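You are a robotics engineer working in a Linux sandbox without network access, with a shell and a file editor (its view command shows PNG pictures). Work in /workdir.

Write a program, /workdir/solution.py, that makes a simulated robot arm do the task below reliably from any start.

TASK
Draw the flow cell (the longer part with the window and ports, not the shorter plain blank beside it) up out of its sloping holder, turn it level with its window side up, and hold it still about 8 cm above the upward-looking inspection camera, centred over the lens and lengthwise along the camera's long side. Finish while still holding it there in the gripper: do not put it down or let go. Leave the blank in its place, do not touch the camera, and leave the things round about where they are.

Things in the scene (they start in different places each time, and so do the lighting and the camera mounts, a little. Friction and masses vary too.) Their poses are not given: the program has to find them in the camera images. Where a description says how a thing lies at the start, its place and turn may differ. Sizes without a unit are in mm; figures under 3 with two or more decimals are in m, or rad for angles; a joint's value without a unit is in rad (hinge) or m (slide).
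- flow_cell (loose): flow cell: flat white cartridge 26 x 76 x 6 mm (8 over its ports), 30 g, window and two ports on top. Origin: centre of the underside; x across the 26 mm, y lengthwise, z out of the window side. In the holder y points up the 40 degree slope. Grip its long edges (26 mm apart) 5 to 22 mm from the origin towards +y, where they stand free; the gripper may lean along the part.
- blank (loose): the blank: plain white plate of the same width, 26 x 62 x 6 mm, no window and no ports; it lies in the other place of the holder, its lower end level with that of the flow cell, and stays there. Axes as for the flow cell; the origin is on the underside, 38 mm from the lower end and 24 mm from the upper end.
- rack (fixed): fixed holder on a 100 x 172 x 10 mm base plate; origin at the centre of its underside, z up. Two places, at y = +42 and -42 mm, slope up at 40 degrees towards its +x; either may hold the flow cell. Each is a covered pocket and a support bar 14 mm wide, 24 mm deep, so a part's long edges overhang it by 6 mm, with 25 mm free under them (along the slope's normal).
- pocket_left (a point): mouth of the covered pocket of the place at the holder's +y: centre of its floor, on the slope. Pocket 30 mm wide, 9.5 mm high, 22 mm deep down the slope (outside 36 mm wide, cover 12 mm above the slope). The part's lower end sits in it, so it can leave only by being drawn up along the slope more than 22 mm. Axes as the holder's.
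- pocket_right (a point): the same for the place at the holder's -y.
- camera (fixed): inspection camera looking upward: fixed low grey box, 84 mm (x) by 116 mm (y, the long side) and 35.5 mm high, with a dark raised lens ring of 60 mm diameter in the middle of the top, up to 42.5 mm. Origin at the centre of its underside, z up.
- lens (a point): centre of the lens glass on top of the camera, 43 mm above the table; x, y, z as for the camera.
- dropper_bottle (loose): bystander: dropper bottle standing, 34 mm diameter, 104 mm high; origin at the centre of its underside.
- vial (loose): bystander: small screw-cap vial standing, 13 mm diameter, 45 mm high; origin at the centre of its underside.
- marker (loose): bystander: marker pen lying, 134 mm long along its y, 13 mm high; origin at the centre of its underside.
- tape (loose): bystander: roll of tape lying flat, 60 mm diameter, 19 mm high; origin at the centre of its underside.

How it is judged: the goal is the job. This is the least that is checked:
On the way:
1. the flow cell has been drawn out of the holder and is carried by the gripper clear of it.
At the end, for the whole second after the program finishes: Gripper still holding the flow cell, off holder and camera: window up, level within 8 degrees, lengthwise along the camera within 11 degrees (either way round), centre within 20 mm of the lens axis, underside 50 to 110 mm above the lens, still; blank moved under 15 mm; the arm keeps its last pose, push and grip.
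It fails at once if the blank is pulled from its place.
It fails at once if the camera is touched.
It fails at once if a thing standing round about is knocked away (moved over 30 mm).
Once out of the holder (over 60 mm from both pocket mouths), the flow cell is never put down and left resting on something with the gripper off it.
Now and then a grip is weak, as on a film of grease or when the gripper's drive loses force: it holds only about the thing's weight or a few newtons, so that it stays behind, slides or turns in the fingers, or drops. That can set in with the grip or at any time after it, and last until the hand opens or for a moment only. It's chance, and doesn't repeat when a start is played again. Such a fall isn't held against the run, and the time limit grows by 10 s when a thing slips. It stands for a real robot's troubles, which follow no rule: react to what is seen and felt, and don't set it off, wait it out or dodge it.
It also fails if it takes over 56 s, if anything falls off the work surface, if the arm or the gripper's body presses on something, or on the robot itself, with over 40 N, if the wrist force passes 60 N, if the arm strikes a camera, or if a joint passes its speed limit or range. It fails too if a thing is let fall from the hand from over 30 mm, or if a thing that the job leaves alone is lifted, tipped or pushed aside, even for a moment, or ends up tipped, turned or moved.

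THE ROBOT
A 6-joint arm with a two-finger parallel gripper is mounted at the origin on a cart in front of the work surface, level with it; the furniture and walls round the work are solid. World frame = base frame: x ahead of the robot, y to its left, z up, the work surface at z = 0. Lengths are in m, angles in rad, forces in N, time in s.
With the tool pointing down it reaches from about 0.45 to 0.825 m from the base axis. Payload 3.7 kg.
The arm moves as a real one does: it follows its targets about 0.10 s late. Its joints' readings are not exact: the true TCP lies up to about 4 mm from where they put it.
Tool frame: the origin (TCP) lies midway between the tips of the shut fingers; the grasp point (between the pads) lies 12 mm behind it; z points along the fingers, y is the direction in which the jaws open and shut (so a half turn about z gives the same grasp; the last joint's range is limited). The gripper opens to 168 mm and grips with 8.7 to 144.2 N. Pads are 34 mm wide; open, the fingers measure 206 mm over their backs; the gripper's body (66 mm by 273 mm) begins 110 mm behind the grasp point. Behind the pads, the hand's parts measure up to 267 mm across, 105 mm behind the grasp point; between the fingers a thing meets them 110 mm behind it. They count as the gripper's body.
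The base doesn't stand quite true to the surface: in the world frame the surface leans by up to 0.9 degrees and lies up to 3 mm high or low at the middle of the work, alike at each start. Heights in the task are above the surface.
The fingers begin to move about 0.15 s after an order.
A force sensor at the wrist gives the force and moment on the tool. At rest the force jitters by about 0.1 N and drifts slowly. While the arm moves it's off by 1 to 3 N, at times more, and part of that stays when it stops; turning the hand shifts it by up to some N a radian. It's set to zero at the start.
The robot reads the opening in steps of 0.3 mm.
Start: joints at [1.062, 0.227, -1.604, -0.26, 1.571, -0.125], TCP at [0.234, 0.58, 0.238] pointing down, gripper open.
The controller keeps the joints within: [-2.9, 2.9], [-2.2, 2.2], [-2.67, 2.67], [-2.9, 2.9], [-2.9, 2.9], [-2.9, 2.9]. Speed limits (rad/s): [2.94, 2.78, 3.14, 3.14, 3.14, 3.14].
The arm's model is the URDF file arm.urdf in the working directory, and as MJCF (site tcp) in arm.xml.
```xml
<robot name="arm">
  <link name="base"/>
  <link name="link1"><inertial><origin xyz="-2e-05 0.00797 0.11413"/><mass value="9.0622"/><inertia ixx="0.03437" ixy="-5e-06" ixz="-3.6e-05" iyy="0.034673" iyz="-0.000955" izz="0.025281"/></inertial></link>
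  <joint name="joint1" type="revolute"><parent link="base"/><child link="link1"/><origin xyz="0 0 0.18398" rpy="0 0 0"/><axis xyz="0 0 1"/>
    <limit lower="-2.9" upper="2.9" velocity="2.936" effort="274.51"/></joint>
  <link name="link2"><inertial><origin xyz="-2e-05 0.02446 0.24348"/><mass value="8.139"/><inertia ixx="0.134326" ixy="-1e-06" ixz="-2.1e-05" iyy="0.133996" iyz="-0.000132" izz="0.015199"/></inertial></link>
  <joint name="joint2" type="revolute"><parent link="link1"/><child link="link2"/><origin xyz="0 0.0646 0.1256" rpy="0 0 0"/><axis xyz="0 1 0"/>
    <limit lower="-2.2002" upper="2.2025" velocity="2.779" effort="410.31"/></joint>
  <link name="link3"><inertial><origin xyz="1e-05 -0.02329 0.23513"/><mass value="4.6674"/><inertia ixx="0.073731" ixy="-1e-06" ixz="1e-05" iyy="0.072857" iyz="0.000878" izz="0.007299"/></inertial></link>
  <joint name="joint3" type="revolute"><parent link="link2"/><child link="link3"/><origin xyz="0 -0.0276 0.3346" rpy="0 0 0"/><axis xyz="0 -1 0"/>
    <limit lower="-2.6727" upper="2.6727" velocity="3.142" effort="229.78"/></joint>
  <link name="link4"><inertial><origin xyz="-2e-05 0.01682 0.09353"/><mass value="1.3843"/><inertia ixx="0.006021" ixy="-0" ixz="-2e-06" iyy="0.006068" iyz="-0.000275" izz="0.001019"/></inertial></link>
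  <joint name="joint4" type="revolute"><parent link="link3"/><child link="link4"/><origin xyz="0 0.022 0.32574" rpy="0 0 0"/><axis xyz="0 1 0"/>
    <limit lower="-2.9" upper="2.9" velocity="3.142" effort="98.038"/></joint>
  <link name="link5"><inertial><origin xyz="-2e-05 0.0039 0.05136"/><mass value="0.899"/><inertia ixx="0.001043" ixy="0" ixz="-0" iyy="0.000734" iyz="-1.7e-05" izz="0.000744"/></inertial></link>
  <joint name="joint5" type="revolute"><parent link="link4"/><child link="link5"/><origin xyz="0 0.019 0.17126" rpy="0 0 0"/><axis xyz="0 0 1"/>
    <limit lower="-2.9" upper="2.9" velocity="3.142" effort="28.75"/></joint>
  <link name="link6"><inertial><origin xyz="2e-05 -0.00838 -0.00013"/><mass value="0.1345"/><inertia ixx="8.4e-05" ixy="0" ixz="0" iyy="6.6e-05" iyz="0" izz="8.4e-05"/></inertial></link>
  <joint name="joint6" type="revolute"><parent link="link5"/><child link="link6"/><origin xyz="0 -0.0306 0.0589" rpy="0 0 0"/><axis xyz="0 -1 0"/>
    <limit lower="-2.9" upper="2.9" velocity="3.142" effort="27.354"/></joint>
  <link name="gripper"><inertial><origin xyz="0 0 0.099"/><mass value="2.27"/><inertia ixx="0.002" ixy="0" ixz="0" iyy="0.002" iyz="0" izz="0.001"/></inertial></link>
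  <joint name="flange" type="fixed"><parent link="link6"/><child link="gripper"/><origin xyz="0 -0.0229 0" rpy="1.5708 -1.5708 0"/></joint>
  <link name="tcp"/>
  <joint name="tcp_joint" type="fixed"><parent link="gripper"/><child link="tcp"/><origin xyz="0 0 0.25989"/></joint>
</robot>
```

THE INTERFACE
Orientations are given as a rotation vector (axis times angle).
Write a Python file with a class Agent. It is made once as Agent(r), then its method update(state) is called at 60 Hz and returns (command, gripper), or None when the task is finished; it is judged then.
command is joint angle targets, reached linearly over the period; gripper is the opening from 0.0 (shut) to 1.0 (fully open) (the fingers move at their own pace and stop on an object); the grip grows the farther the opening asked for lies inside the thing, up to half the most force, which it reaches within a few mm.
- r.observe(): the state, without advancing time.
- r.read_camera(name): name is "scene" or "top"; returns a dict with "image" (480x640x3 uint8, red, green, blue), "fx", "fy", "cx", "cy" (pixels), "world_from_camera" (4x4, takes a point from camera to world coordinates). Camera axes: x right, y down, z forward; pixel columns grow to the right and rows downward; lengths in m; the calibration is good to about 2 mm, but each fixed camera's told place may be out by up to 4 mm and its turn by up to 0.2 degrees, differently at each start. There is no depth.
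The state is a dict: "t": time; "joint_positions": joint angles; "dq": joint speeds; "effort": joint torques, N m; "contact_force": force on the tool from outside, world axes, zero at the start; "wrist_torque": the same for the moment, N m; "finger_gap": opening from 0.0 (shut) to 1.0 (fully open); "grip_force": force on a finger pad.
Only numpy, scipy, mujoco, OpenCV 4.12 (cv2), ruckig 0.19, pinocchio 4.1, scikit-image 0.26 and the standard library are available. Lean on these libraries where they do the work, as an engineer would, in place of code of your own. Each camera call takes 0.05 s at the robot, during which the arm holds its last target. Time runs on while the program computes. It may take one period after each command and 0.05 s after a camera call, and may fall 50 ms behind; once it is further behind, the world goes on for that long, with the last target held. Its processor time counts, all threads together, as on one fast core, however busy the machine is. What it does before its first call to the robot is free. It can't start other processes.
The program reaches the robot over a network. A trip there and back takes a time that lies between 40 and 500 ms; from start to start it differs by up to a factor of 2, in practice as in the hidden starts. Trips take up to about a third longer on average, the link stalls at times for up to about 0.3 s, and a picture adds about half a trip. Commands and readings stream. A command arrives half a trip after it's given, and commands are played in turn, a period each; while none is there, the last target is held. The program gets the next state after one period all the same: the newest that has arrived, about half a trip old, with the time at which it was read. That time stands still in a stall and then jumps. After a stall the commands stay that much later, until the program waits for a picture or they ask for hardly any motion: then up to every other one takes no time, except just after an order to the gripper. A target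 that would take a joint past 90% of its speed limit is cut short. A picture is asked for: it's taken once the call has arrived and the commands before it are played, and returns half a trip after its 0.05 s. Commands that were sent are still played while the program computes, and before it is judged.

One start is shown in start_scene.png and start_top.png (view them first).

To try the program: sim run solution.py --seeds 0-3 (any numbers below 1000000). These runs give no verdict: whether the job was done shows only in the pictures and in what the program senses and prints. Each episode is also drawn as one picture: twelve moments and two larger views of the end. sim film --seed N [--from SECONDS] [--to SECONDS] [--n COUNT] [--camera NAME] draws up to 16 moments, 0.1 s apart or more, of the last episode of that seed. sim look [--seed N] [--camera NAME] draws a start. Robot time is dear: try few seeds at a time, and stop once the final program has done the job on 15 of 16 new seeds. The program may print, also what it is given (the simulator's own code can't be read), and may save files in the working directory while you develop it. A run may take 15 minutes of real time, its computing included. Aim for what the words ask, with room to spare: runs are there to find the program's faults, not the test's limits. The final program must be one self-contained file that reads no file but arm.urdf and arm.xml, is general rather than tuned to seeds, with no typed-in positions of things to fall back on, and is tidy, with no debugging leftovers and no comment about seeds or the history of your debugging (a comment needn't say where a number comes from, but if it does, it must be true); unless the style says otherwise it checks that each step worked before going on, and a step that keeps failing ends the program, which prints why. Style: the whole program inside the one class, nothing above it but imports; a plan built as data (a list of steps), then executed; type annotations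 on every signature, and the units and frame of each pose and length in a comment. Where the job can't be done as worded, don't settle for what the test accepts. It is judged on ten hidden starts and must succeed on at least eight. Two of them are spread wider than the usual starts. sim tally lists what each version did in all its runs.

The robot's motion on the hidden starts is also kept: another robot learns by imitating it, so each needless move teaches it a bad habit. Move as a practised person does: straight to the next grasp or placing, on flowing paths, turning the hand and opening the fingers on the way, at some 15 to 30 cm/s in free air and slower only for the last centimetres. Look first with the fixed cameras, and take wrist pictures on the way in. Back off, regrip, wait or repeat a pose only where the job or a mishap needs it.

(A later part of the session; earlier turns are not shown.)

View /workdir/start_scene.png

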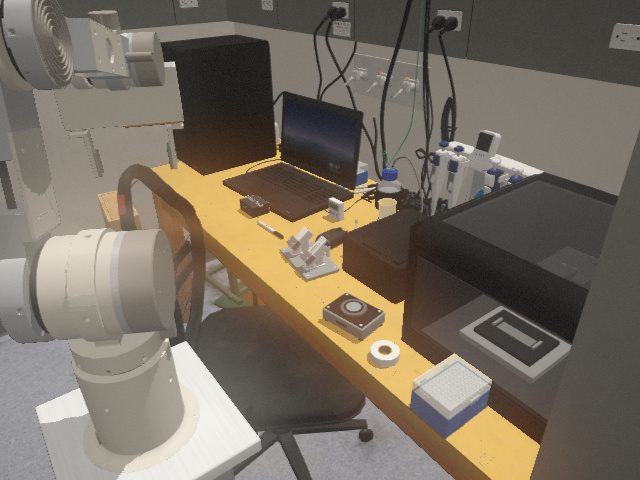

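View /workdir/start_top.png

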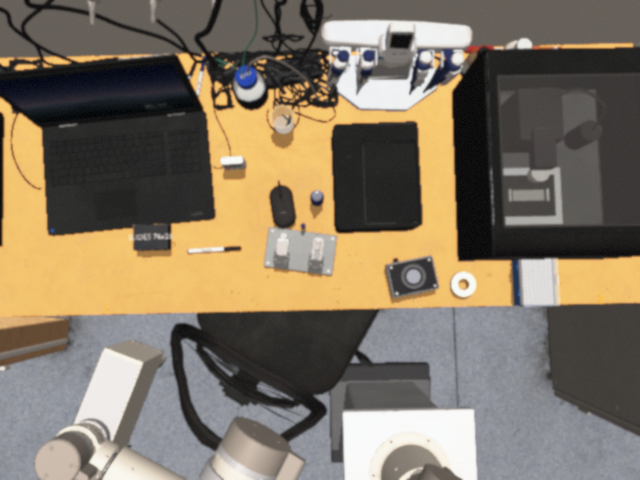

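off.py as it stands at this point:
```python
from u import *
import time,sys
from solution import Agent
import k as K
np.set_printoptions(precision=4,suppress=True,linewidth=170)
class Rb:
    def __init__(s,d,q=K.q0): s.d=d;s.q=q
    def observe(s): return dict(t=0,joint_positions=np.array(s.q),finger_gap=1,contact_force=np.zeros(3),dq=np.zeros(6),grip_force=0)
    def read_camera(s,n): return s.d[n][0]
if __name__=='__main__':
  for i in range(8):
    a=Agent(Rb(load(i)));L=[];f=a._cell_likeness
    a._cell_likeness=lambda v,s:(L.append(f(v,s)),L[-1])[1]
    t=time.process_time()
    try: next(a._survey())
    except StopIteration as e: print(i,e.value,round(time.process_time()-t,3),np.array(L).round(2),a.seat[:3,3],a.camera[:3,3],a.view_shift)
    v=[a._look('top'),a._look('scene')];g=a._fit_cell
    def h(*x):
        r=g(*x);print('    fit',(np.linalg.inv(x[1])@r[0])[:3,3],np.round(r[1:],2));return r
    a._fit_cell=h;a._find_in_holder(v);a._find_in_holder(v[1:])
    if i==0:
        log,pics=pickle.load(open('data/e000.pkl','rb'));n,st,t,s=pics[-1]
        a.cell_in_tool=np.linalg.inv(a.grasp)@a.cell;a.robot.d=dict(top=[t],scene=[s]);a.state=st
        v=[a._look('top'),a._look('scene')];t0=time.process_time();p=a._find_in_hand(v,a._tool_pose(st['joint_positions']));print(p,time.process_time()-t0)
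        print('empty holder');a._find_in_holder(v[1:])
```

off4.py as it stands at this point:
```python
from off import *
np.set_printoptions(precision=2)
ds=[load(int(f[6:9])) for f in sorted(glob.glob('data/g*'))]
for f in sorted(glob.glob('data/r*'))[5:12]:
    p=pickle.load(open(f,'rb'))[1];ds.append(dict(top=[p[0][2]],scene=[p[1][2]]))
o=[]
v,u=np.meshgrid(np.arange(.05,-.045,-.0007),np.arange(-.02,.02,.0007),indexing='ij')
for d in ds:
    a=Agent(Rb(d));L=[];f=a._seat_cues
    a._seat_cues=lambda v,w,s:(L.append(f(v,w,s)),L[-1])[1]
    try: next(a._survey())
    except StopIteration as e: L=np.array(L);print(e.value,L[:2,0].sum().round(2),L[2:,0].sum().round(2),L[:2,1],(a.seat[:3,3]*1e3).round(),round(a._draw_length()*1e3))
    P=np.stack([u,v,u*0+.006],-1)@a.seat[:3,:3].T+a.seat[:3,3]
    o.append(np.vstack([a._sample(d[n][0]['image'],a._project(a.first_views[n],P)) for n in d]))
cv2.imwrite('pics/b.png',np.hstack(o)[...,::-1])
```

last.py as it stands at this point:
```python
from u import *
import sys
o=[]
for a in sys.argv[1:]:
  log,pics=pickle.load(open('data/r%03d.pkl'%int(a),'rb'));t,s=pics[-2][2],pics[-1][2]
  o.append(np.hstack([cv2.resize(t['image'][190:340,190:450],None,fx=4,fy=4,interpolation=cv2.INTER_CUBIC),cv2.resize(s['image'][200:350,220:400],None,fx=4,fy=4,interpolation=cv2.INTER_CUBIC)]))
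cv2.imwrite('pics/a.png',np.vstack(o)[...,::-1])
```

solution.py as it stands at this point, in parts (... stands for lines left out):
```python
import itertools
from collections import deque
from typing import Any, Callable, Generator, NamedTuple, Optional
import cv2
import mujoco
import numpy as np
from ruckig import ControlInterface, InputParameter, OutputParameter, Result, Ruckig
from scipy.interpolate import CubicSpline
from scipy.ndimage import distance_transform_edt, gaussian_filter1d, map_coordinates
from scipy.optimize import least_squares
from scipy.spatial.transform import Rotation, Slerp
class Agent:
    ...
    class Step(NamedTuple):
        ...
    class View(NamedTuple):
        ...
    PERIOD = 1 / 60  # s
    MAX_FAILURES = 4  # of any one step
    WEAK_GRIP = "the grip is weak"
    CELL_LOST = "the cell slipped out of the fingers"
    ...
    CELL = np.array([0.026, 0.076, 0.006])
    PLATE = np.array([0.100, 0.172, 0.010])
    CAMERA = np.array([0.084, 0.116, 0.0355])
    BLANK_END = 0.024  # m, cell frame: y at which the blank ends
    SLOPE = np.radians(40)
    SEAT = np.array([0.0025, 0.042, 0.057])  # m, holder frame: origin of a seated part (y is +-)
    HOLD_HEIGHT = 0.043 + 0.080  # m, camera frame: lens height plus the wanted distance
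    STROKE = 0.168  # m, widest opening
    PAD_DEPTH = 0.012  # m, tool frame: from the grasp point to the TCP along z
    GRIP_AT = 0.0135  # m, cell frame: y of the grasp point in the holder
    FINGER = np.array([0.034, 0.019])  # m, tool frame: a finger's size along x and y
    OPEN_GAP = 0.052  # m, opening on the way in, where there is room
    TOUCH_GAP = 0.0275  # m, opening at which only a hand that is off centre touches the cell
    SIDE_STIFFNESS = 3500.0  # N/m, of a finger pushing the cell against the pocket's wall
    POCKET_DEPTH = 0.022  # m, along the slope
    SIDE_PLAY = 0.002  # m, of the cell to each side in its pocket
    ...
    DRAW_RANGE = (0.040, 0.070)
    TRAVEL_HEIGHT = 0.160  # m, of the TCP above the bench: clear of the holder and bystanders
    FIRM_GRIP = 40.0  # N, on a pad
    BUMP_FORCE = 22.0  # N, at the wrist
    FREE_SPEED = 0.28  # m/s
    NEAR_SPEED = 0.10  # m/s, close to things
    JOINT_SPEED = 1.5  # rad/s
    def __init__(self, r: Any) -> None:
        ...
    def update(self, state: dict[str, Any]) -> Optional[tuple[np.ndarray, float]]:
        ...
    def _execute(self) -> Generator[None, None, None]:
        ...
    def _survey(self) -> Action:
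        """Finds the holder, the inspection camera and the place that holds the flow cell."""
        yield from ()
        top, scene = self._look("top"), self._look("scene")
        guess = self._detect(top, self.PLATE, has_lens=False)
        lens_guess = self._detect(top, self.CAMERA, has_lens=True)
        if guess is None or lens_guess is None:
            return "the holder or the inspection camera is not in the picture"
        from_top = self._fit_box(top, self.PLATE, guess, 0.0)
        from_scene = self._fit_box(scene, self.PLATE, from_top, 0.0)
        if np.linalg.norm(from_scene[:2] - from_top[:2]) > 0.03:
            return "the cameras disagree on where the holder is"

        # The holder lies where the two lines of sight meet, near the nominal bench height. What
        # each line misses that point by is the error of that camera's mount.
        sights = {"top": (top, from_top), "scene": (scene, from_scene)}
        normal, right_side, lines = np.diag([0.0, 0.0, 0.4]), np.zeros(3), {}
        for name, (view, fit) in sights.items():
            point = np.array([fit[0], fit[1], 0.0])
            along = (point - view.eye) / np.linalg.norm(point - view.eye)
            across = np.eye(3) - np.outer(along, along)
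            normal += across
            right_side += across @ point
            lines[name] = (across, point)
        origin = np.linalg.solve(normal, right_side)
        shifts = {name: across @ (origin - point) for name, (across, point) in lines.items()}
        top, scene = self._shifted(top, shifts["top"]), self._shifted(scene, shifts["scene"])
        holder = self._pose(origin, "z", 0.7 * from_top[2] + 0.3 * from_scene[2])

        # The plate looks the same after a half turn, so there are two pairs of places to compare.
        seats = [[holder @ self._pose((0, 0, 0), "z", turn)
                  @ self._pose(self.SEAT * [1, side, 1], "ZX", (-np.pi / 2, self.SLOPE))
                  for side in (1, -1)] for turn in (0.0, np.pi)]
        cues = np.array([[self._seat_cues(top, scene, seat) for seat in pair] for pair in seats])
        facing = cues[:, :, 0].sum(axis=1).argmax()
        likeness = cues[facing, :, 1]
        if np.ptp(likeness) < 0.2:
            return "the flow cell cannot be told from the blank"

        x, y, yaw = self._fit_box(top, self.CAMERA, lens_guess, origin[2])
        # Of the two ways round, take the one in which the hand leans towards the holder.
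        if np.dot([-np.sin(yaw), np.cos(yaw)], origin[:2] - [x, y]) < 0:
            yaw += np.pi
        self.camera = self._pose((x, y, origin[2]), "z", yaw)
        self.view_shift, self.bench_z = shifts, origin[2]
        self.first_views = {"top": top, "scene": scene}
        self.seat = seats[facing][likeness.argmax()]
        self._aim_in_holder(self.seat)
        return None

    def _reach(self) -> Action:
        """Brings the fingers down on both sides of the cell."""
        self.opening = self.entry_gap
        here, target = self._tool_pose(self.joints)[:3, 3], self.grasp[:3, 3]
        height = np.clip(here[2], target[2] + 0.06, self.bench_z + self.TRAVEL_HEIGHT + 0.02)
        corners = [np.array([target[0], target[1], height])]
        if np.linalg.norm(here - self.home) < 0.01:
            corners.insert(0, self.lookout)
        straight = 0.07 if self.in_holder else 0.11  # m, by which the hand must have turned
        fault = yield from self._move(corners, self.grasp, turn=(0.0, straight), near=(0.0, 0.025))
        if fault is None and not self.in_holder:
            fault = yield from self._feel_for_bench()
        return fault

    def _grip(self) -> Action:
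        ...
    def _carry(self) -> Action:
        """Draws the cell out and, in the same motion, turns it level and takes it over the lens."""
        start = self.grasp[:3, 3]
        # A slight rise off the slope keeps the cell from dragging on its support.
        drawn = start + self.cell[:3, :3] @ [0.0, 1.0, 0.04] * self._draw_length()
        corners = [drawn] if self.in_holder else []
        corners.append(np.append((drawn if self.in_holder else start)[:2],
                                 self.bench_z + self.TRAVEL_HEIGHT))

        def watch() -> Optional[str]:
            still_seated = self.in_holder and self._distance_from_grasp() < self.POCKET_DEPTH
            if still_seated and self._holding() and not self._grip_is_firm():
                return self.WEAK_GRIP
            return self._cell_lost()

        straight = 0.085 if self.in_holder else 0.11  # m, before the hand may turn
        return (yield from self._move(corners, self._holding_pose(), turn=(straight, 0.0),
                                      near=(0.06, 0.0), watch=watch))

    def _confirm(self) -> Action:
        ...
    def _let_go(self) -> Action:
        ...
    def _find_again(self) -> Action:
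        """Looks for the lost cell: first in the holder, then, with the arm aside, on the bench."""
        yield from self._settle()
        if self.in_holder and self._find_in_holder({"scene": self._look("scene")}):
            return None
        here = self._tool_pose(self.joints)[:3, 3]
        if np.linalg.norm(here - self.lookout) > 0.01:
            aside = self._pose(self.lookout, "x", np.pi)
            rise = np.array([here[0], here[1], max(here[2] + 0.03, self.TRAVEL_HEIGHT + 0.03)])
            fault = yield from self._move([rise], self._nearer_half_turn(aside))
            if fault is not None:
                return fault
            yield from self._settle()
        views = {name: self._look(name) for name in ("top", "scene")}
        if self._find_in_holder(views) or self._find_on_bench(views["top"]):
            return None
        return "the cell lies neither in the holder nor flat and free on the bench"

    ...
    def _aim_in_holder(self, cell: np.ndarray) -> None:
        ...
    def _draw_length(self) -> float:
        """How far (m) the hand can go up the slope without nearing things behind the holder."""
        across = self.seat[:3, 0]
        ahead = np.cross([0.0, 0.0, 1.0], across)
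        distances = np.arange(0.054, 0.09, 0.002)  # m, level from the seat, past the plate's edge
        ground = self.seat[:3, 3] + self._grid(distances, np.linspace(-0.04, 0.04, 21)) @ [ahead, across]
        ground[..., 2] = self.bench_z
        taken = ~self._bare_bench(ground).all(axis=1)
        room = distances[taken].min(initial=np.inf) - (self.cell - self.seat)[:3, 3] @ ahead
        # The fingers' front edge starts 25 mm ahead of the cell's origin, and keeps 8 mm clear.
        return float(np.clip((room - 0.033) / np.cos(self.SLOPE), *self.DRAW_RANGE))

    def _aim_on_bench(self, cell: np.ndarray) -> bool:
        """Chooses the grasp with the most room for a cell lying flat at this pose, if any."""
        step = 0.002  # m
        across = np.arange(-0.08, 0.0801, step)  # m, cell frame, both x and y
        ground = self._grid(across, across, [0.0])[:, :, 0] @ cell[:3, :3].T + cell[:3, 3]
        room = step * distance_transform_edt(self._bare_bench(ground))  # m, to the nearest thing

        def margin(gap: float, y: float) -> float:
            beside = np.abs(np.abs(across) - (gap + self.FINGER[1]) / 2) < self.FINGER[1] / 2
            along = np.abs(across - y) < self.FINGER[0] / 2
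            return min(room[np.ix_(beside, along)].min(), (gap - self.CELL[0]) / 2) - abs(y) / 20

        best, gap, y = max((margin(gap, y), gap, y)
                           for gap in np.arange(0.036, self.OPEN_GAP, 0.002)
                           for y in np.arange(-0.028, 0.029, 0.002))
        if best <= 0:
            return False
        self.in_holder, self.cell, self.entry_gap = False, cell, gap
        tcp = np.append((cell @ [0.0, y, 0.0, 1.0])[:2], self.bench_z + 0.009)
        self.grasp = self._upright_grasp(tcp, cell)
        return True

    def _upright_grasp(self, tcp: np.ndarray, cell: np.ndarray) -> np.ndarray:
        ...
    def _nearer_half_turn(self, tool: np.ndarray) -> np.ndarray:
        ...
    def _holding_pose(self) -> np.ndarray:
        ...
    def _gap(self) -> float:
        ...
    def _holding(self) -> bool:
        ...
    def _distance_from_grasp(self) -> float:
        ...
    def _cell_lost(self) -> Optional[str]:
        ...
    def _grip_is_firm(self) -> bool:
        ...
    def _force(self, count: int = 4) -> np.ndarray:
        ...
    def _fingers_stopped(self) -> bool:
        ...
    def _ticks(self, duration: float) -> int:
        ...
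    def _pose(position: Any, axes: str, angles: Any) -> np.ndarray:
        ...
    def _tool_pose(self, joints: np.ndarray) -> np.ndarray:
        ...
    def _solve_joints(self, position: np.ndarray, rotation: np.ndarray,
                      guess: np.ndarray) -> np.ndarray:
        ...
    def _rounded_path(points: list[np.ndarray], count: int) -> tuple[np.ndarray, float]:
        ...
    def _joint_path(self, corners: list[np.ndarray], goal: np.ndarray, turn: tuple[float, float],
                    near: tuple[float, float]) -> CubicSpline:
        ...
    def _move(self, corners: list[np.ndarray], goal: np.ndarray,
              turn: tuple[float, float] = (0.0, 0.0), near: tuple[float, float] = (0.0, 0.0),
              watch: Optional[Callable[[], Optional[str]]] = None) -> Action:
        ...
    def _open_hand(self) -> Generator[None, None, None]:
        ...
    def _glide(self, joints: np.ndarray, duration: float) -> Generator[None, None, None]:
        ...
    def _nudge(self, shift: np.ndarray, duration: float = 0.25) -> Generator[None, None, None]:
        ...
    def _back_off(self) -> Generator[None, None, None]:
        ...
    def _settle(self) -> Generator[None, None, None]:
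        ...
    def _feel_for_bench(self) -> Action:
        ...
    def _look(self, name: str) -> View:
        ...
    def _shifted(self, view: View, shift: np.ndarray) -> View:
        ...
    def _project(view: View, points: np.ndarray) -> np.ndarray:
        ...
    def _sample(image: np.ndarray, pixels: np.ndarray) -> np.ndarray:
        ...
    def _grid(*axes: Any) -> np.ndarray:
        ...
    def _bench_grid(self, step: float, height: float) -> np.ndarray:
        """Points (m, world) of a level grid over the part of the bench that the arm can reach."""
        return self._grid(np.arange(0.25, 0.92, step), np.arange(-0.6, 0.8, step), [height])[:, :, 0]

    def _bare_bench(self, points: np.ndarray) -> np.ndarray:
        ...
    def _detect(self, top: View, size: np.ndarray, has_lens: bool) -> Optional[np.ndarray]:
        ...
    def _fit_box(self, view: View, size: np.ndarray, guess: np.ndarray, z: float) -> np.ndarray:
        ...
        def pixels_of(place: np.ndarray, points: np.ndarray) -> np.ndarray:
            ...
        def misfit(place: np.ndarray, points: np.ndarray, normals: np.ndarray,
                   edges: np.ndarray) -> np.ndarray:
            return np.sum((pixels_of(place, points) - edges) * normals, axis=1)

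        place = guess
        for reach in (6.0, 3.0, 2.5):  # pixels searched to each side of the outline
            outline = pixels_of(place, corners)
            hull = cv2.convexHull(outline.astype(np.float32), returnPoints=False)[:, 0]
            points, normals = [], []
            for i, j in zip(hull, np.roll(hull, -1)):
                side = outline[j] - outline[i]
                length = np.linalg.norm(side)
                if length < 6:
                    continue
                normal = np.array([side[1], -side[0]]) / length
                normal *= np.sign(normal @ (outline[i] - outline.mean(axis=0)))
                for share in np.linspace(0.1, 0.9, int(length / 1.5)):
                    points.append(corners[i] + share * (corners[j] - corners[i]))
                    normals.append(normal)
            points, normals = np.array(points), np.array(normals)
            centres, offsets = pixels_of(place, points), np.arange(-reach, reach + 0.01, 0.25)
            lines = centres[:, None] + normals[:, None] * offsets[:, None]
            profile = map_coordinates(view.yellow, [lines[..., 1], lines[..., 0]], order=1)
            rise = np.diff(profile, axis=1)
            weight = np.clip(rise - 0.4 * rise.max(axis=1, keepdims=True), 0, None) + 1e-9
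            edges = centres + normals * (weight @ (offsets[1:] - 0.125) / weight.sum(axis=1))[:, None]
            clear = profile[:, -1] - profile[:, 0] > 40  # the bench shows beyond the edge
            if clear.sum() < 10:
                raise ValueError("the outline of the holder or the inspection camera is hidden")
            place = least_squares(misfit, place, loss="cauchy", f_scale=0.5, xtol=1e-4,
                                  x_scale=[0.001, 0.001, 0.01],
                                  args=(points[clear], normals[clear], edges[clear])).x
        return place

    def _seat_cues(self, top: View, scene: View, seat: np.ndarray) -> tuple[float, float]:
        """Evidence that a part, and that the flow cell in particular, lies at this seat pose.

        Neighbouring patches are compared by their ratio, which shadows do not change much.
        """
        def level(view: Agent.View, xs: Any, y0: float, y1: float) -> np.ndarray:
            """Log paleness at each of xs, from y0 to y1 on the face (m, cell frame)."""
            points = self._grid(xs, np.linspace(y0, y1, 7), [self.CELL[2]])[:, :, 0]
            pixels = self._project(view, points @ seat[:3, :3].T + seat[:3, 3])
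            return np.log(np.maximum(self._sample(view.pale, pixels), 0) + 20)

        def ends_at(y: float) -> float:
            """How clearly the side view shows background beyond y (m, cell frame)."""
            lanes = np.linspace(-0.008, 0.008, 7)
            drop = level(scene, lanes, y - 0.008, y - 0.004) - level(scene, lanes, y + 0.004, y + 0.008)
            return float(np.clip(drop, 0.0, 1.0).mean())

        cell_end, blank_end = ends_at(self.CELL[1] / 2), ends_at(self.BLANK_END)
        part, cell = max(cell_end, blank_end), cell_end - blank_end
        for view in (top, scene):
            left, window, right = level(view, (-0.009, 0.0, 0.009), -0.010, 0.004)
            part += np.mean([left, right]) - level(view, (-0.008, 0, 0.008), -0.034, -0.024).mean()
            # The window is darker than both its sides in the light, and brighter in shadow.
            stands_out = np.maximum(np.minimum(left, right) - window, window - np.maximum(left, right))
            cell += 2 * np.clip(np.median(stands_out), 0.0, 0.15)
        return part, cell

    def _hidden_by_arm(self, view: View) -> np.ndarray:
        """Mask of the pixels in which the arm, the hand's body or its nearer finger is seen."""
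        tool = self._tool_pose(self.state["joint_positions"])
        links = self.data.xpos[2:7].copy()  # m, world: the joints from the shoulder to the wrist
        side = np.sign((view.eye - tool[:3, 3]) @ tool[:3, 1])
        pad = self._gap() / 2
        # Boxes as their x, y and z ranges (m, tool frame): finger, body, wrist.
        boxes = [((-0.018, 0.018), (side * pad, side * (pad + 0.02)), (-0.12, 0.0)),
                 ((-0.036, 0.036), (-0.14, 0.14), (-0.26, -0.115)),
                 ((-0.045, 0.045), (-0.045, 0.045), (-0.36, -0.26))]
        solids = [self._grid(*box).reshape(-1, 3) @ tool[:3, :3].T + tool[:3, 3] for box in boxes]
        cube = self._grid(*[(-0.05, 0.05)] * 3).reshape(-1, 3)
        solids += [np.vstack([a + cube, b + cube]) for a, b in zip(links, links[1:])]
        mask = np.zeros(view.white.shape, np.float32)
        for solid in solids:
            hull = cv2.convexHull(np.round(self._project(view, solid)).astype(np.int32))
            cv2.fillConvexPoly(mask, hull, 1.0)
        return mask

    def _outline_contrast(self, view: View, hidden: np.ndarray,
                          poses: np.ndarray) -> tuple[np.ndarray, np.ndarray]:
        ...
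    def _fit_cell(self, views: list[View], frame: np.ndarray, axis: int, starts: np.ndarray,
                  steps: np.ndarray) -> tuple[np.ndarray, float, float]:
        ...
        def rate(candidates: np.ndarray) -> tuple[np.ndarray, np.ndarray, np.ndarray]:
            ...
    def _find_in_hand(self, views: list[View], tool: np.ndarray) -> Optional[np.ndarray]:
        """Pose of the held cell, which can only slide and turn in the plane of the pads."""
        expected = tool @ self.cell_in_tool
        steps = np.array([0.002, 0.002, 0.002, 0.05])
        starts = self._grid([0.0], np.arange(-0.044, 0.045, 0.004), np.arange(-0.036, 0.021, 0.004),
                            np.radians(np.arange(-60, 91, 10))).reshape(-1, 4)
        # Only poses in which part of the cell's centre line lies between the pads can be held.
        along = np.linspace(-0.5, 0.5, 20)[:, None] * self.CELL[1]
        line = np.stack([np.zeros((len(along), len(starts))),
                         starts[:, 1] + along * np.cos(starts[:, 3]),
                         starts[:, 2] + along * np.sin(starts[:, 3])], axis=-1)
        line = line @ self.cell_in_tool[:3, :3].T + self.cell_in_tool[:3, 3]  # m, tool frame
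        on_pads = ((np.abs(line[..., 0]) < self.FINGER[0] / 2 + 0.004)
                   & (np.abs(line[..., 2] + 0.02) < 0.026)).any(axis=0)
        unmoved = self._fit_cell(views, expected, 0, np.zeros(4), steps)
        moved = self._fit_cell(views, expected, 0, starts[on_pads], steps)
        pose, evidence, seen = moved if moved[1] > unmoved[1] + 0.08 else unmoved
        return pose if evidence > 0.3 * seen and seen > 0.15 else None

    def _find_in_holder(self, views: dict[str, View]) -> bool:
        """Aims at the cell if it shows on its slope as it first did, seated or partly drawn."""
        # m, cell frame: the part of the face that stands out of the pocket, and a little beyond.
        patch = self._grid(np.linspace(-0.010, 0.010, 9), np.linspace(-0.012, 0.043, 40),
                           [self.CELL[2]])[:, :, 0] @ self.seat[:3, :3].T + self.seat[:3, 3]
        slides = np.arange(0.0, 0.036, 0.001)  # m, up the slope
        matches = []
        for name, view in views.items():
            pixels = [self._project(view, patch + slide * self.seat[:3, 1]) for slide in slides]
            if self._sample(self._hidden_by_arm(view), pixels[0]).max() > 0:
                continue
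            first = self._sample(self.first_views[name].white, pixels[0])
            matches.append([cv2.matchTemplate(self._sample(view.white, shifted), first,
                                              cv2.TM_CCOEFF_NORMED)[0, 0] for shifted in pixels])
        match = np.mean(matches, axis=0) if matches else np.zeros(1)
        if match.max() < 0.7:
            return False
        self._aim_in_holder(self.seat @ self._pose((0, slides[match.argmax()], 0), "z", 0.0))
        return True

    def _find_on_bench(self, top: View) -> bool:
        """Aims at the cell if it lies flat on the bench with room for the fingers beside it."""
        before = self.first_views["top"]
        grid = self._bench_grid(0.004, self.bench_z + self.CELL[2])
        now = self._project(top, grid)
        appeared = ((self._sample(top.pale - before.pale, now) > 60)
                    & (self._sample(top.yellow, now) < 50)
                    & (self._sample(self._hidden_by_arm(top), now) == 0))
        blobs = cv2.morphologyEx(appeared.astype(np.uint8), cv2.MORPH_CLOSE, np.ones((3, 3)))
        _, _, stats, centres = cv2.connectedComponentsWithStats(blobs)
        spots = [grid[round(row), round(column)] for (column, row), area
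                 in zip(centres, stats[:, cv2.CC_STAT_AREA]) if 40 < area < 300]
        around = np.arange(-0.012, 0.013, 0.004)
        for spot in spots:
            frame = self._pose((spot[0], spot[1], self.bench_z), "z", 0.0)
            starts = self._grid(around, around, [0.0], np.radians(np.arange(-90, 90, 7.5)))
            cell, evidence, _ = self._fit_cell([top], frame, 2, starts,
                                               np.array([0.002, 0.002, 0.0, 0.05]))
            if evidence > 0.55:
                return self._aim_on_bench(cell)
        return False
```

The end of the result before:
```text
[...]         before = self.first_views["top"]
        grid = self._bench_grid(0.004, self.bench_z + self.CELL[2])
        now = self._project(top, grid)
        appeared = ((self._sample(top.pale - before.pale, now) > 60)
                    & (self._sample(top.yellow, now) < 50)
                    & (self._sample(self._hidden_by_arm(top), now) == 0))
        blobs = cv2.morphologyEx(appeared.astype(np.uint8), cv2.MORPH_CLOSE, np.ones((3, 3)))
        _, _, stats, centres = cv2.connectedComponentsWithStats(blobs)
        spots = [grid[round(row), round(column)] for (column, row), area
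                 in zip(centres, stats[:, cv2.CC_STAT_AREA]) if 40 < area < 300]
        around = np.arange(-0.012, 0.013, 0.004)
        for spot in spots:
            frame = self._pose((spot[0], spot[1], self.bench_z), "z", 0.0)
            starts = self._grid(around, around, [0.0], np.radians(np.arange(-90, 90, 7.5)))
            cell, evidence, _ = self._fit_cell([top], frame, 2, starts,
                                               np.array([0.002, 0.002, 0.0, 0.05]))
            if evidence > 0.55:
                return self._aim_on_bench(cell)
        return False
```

```bash
cd /workdir; cat > off7.py <<'E'
from off import *
np.set_printoptions(precision=2)
def level(a,view,seat,xs,y0,y1):
    P=a._grid(xs,np.linspace(y0,y1,7),[.006])[:,:,0];return np.log(np.maximum(a._sample(view.pale,a._project(view,P@seat[:3,:3].T+seat[:3,3])),0)+20)
def ends(a,v,seat,y):
    l=np.linspace(-.008,.008,7);return np.clip(level(a,v,seat,l,y-.008,y-.004)-level(a,v,seat,l,y+.004,y+.008),0,1).mean()
o=[]
v_,u_=np.meshgrid(np.arange(.045,-.045,-.0003),np.arange(-.02,.02,.0003),indexing='ij')
for f in sorted(glob.glob('data/r*.pkl')):
    log,pics=pickle.load(open(f,'rb'))
    a=Agent(Rb(dict(top=[pics[0][2]],scene=[pics[1][2]])))
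    try: next(a._survey())
    except StopIteration as e: pass
    print(f[5:9],'yaw %.0f'%np.degrees(np.arctan2(a.seat[1,1],a.seat[0,1])),end=' ');done=False
    for k,(n,st,c) in enumerate(pics[:6]):
        if n!='scene':continue
        a.robot.d['scene']=[c];a.state=st;v=a._look('scene')
        hid=a._sample(a._hidden_by_arm(v),a._project(v,(a._grid([-.01,.01],[-.012,.043],[.006])[:,:,0])@a.seat[:3,:3].T+a.seat[:3,3])).max()
        e=np.array([ends(a,v,a.seat,.038+s) for s in np.arange(-.004,.036,.001)]);print('| hid' if hid else '| %.2f@%d'%(e.max(),np.mean(np.where(e>e.max()-.05))-4),end=' ')
        if k>2 and pics[k-1][0]=='top' and st['finger_gap']>.25 and not done:
            a.robot.d['top']=[pics[k-1][2]];t=a._look('top');got=[];a._aim_on_bench=got.append;a._find_on_bench(t);done=True
            P=np.stack([u_,v_,u_*0+.006],-1)@got[0][:3,:3].T+got[0][:3,3]
            o.append(np.vstack([cv2.remap(im['image'],a._project(w,P).astype(np.float32),None,cv2.INTER_CUBIC) for im,w in((pics[k-1][2],t),(c,v))]))
    print()
cv2.imwrite('pics/b.png',np.hstack(o)[...,::-1])
E
python3 off7.py
```

View /workdir/pics/b.png

```text
r000 yaw 6 | 0.98@0 | hid 
r001 yaw -3 | 1.00@0 | hid 
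r002 yaw 10 | 1.00@0 | hid 
r003 yaw 28 | 1.00@0 | hid | 0.61@35 
r004 yaw -20 | 1.00@0 | hid 
r005 yaw 14 | 1.00@0 | hid 
r006 yaw 0 | 1.00@0 | hid 
r007 yaw 15 | 1.00@0 | hid 
r008 yaw 3 | 1.00@0 | 0.09@-1 
r009 yaw -8 | 1.00@0 | hid 
r010 yaw -16 | 1.00@1 | hid 
r011 yaw 8 | 1.00@0 | hid 
r012 yaw -20 | 1.00@0 | 0.98@0 | hid 
r013 yaw 3 | 1.00@0 | 0.09@-1 | 0.09@-1 
r014 yaw -8 | 1.00@0 | 0.15@0 | 0.14@-3 | 0.17@-3 
r015 yaw 8 | 1.00@0 | hid | 0.13@-1 | 0.08@13 
r016 yaw -8 | 1.00@0 | 0.18@-3 | 0.10@16 
r017 yaw 14 | 1.00@0 | 0.05@2 | 0.10@6 | 0.10@-1 
r018 yaw 14 | 1.00@0 | hid | hid 
r019 yaw -3 | 1.00@0 | hid | 0.08@20
```

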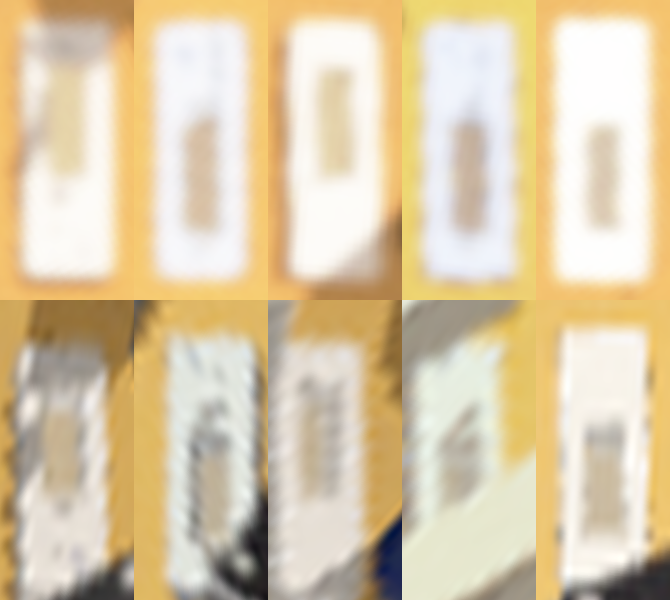

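```bash
cd /workdir; python3 - <<'E'
s=open('solution.py').read()
def rep(a,b):
    global s
    assert s.count(a)==1,(s.count(a),a);s=s.replace(a,b)
def between(a,b,new):
    global s
    i=s.index(a);j=s.index(b,i) if b else len(s);s=s[:i]+new+s[j:]
between('    def _seat_cues','    def _hidden_by_arm','''    def _face_pixels(self, view: View, cell: np.ndarray, xs: Any, ys: Any) -> np.ndarray:
        """Pixels of a grid xs by ys (m, cell frame) on the upper face of a cell at this pose."""
        points = self._grid(xs, ys, [self.CELL[2]])[:, :, 0]
        return self._project(view, points @ cell[:3, :3].T + cell[:3, 3])

    def _paleness(self, view: View, cell: np.ndarray, xs: Any, y0: float, y1: float) -> np.ndarray:
        """Log paleness at each of xs, from y0 to y1 (m, cell frame): shade only offsets it."""
        pixels = self._face_pixels(view, cell, xs, np.linspace(y0, y1, 7))
        return np.log(np.maximum(self._sample(view.pale, pixels), 0) + 20)

    def _ends_at(self, scene: View, seat: np.ndarray, y: float) -> float:
        """How clearly (0 to 1) the side view shows a part on the slope end at y (m, cell frame)."""
        lanes = np.linspace(-0.008, 0.008, 7)
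        before = self._paleness(scene, seat, lanes, y - 0.008, y - 0.004)
        beyond = self._paleness(scene, seat, lanes, y + 0.004, y + 0.008)
        return float(np.clip(before - beyond, 0.0, 1.0).mean())

    def _seat_cues(self, top: View, scene: View, seat: np.ndarray) -> tuple[float, float]:
        """Evidence that a part, and that the flow cell in particular, lies at this seat pose."""
        cell_end = self._ends_at(scene, seat, self.CELL[1] / 2)
        blank_end = self._ends_at(scene, seat, self.BLANK_END)
        part, cell = max(cell_end, blank_end), cell_end - blank_end
        for view in (top, scene):
            cover = self._paleness(view, seat, (-0.008, 0.0, 0.008), -0.034, -0.024)
            left, window, right = self._paleness(view, seat, (-0.009, 0.0, 0.009), -0.010, 0.004)
            part += np.mean([left, right]) - cover.mean()
            # The window is darker than both its sides in the light, and brighter in shadow.
            darker, brighter = np.minimum(left, right) - window, window - np.maximum(left, right)
            cell += 2 * np.clip(np.median(np.maximum(darker, brighter)), 0.0, 0.15)
        return part, cell

''')
between('    def _find_in_holder','    def _find_on_bench','''    def _find_in_holder(self, scene: View) -> bool:
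        """Aims at the cell if it is seen on its slope, seated or partly drawn."""
        outline = self._face_pixels(scene, self.seat, (-0.01, 0.01), (0.0, 0.045))
        if self._sample(self._hidden_by_arm(scene), outline).max() > 0:
            return False
        slides = np.arange(-0.004, 0.034, 0.001)  # m, up the slope
        ends = np.array([self._ends_at(scene, self.seat, self.CELL[1] / 2 + s) for s in slides])
        if ends.max() < 0.7:
            return False
        slide = max(np.median(slides[ends > ends.max() - 0.05]), 0.0)
        self._aim_in_holder(self.seat @ self._pose((0, slide, 0), "z", 0.0))
        return True

    def _print_marks(self, view: View, cell: np.ndarray) -> float:
        """Depth (grey levels) of the dark marks that only the window side has beside its window."""
        lanes, stretch = np.linspace(-0.007, 0.007, 9), np.linspace(0.012, 0.031, 12)
        halves = [self._face_pixels(view, cell, lanes, sign * stretch) for sign in (1, -1)]
        plain = min(halves, key=lambda half: self._sample(view.yellow, half).mean())
        specks = cv2.morphologyEx(view.white, cv2.MORPH_BLACKHAT, np.ones((3, 3)))
        return float(np.percentile(self._sample(specks, plain), 95))

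''')
rep('''        plain = min(halves, key=lambda half: self._sample(view.yellow, half).mean())
''','''        # The bench shows through the window, which lies in one half.
        plain = halves[np.argmin([self._sample(view.yellow, half).mean() for half in halves])]
''')
rep('self._find_in_holder({"scene": self._look("scene")})','self._find_in_holder(self._look("scene"))')
rep('''        views = {name: self._look(name) for name in ("top", "scene")}
        if self._find_in_holder(views) or self._find_on_bench(views["top"]):''','''        top, scene = self._look("top"), self._look("scene")
        if self._find_in_holder(scene) or self._find_on_bench(top, scene):''')
rep('def _find_on_bench(self, top: View)','def _find_on_bench(self, top: View, scene: View)')
rep('''            if evidence > 0.55:
                return''','''            if evidence > 0.55:
                if self._print_marks(top, cell) < 2.5 and self._print_marks(scene, cell) < 10:
                    raise ValueError("the cell has fallen window side down, and cannot be turned "
                                     "over without putting it down")
                return''')
rep('''        ground = self.seat[:3, 3] + self._grid(distances, np.linspace(-0.04, 0.04, 21)) @ [ahead, across]
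''','''        strip = self._grid(distances, np.linspace(-0.04, 0.04, 21))  # m, as wide as the fingers
        ground = self.seat[:3, 3] + strip @ [ahead, across]
''')
rep('''        return self._grid(np.arange(0.25, 0.92, step), np.arange(-0.6, 0.8, step), [height])[:, :, 0]
''','''        xs, ys = np.arange(0.25, 0.92, step), np.arange(-0.6, 0.8, step)
        return self._grid(xs, ys, [height])[:, :, 0]
''')
rep('''            edges = centres + normals * (weight @ (offsets[1:] - 0.125) / weight.sum(axis=1))[:, None]
''','''            outward = weight @ (offsets[1:] - 0.125) / weight.sum(axis=1)  # pixels
            edges = centres + normals * outward[:, None]
''')
rep('''        steps = np.array([0.002, 0.002, 0.002, 0.05])
''','''        steps = np.array([0.002, 0.002, 0.002, 0.05])  # m, m, m, rad: expected cell frame
''')
rep('''        around = np.arange(-0.012, 0.013, 0.004)
''','''        around = np.arange(-0.012, 0.013, 0.004)  # m, world: about a spot
''')
rep('''        tcp = np.append((cell @ [0.0, y, 0.0, 1.0])[:2], self.bench_z + 0.009)
''','''        tcp = np.append((cell @ [0.0, y, 0.0, 1.0])[:2], self.bench_z + 0.009)  # m, world
''')
rep('''        def margin(gap: float, y: float) -> float:
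''','''        def margin(gap: float, y: float) -> float:
            """Clearance (m) of fingers open by gap (m) at y (m, cell frame); the middle is best."""
''')
rep('''        start = self.grasp[:3, 3]
''','''        start = self.grasp[:3, 3]  # m, world, as are the path's corners
''')
rep('''        here, target = self._tool_pose(self.joints)[:3, 3], self.grasp[:3, 3]
''','''        here, target = self._tool_pose(self.joints)[:3, 3], self.grasp[:3, 3]  # m, world
''')
rep('''        here = self._tool_pose(self.joints)[:3, 3]
        if''','''        here = self._tool_pose(self.joints)[:3, 3]  # m, world
        if''')
rep('''        origin = np.linalg.solve(normal, right_side)
''','''        origin = np.linalg.solve(normal, right_side)  # m, world
''')
rep('''        yield from ()
''','''        yield from ()  # an action that needs no motion
''')
open('solution.py','w').write(s)
E
cat > off8.py <<'E'
from off import *
for k in (12,14,15,16,17,19):
    log,pics=pickle.load(open('data/r%03d.pkl'%k,'rb'))
    a=Agent(Rb(dict(top=[pics[0][2]],scene=[pics[1][2]])))
    try: next(a._survey())
    except StopIteration as e: pass
    a.robot.d['scene']=[pics[2][2]];a.state=pics[2][1];print(k,'holder',a._find_in_holder(a._look('scene')),(a.cell-a.seat)[:3,3])
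    f=a._print_marks
    for (n,st,t),(_,_,s) in zip(pics[3:],pics[4:]):
        if n!='top' or st['finger_gap']<.2:continue
        a.robot.d=dict(top=[t],scene=[s]);a.state=st;T,S=a._look('top'),a._look('scene')
        a._print_marks=lambda v,c:(print('  marks %.1f %.1f'%(f(T,c),f(S,c)),end='') if v is T else 0,f(v,c))[1]
        try:print('  ',a._find_in_holder(S),a._find_on_bench(T,S))
        except ValueError as e:print(e)
E
python3 off8.py; python3 off4.py | head -3; awk 'length>100{print FNR}' solution.py
```

```text
12 holder True [0. 0. 0.]
14 holder False [0. 0. 0.]
  marks 3.7 12.8   False True
  marks 3.6 15.5   False True
  marks 3.6 15.3   False True
  marks 4.7 16.5   False True
15 holder False [0. 0. 0.]
  marks 4.4 30.7   False True
  marks 4.7 30.8   False True
  marks 4.7 30.4   False True
  marks 3.8 32.1   False True
16 holder False [0. 0. 0.]
  marks 0.4 15.1   False True
  marks 0.2 15.0   False True
  marks 0.4 15.8   False True
  marks 0.5 15.3   False True
17 holder False [0. 0. 0.]
  marks 3.7 14.9   False False
  marks 3.9 14.0   False False
  marks 3.4 15.3   False False
  marks 4.3 14.3   False False
19 holder False [0. 0. 0.]
  marks 0.0 1.9the cell has fallen window side down, and cannot be turned over without putting it down
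None 3.69 1.23 [-0.94  1.53] [513. 284.  60.] 70
None 3.39 1.88 [-0.9   1.54] [541. 212.  59.] 46
None 3.64 2.17 [0.84 1.49] [502. 322.  59.] 70
```

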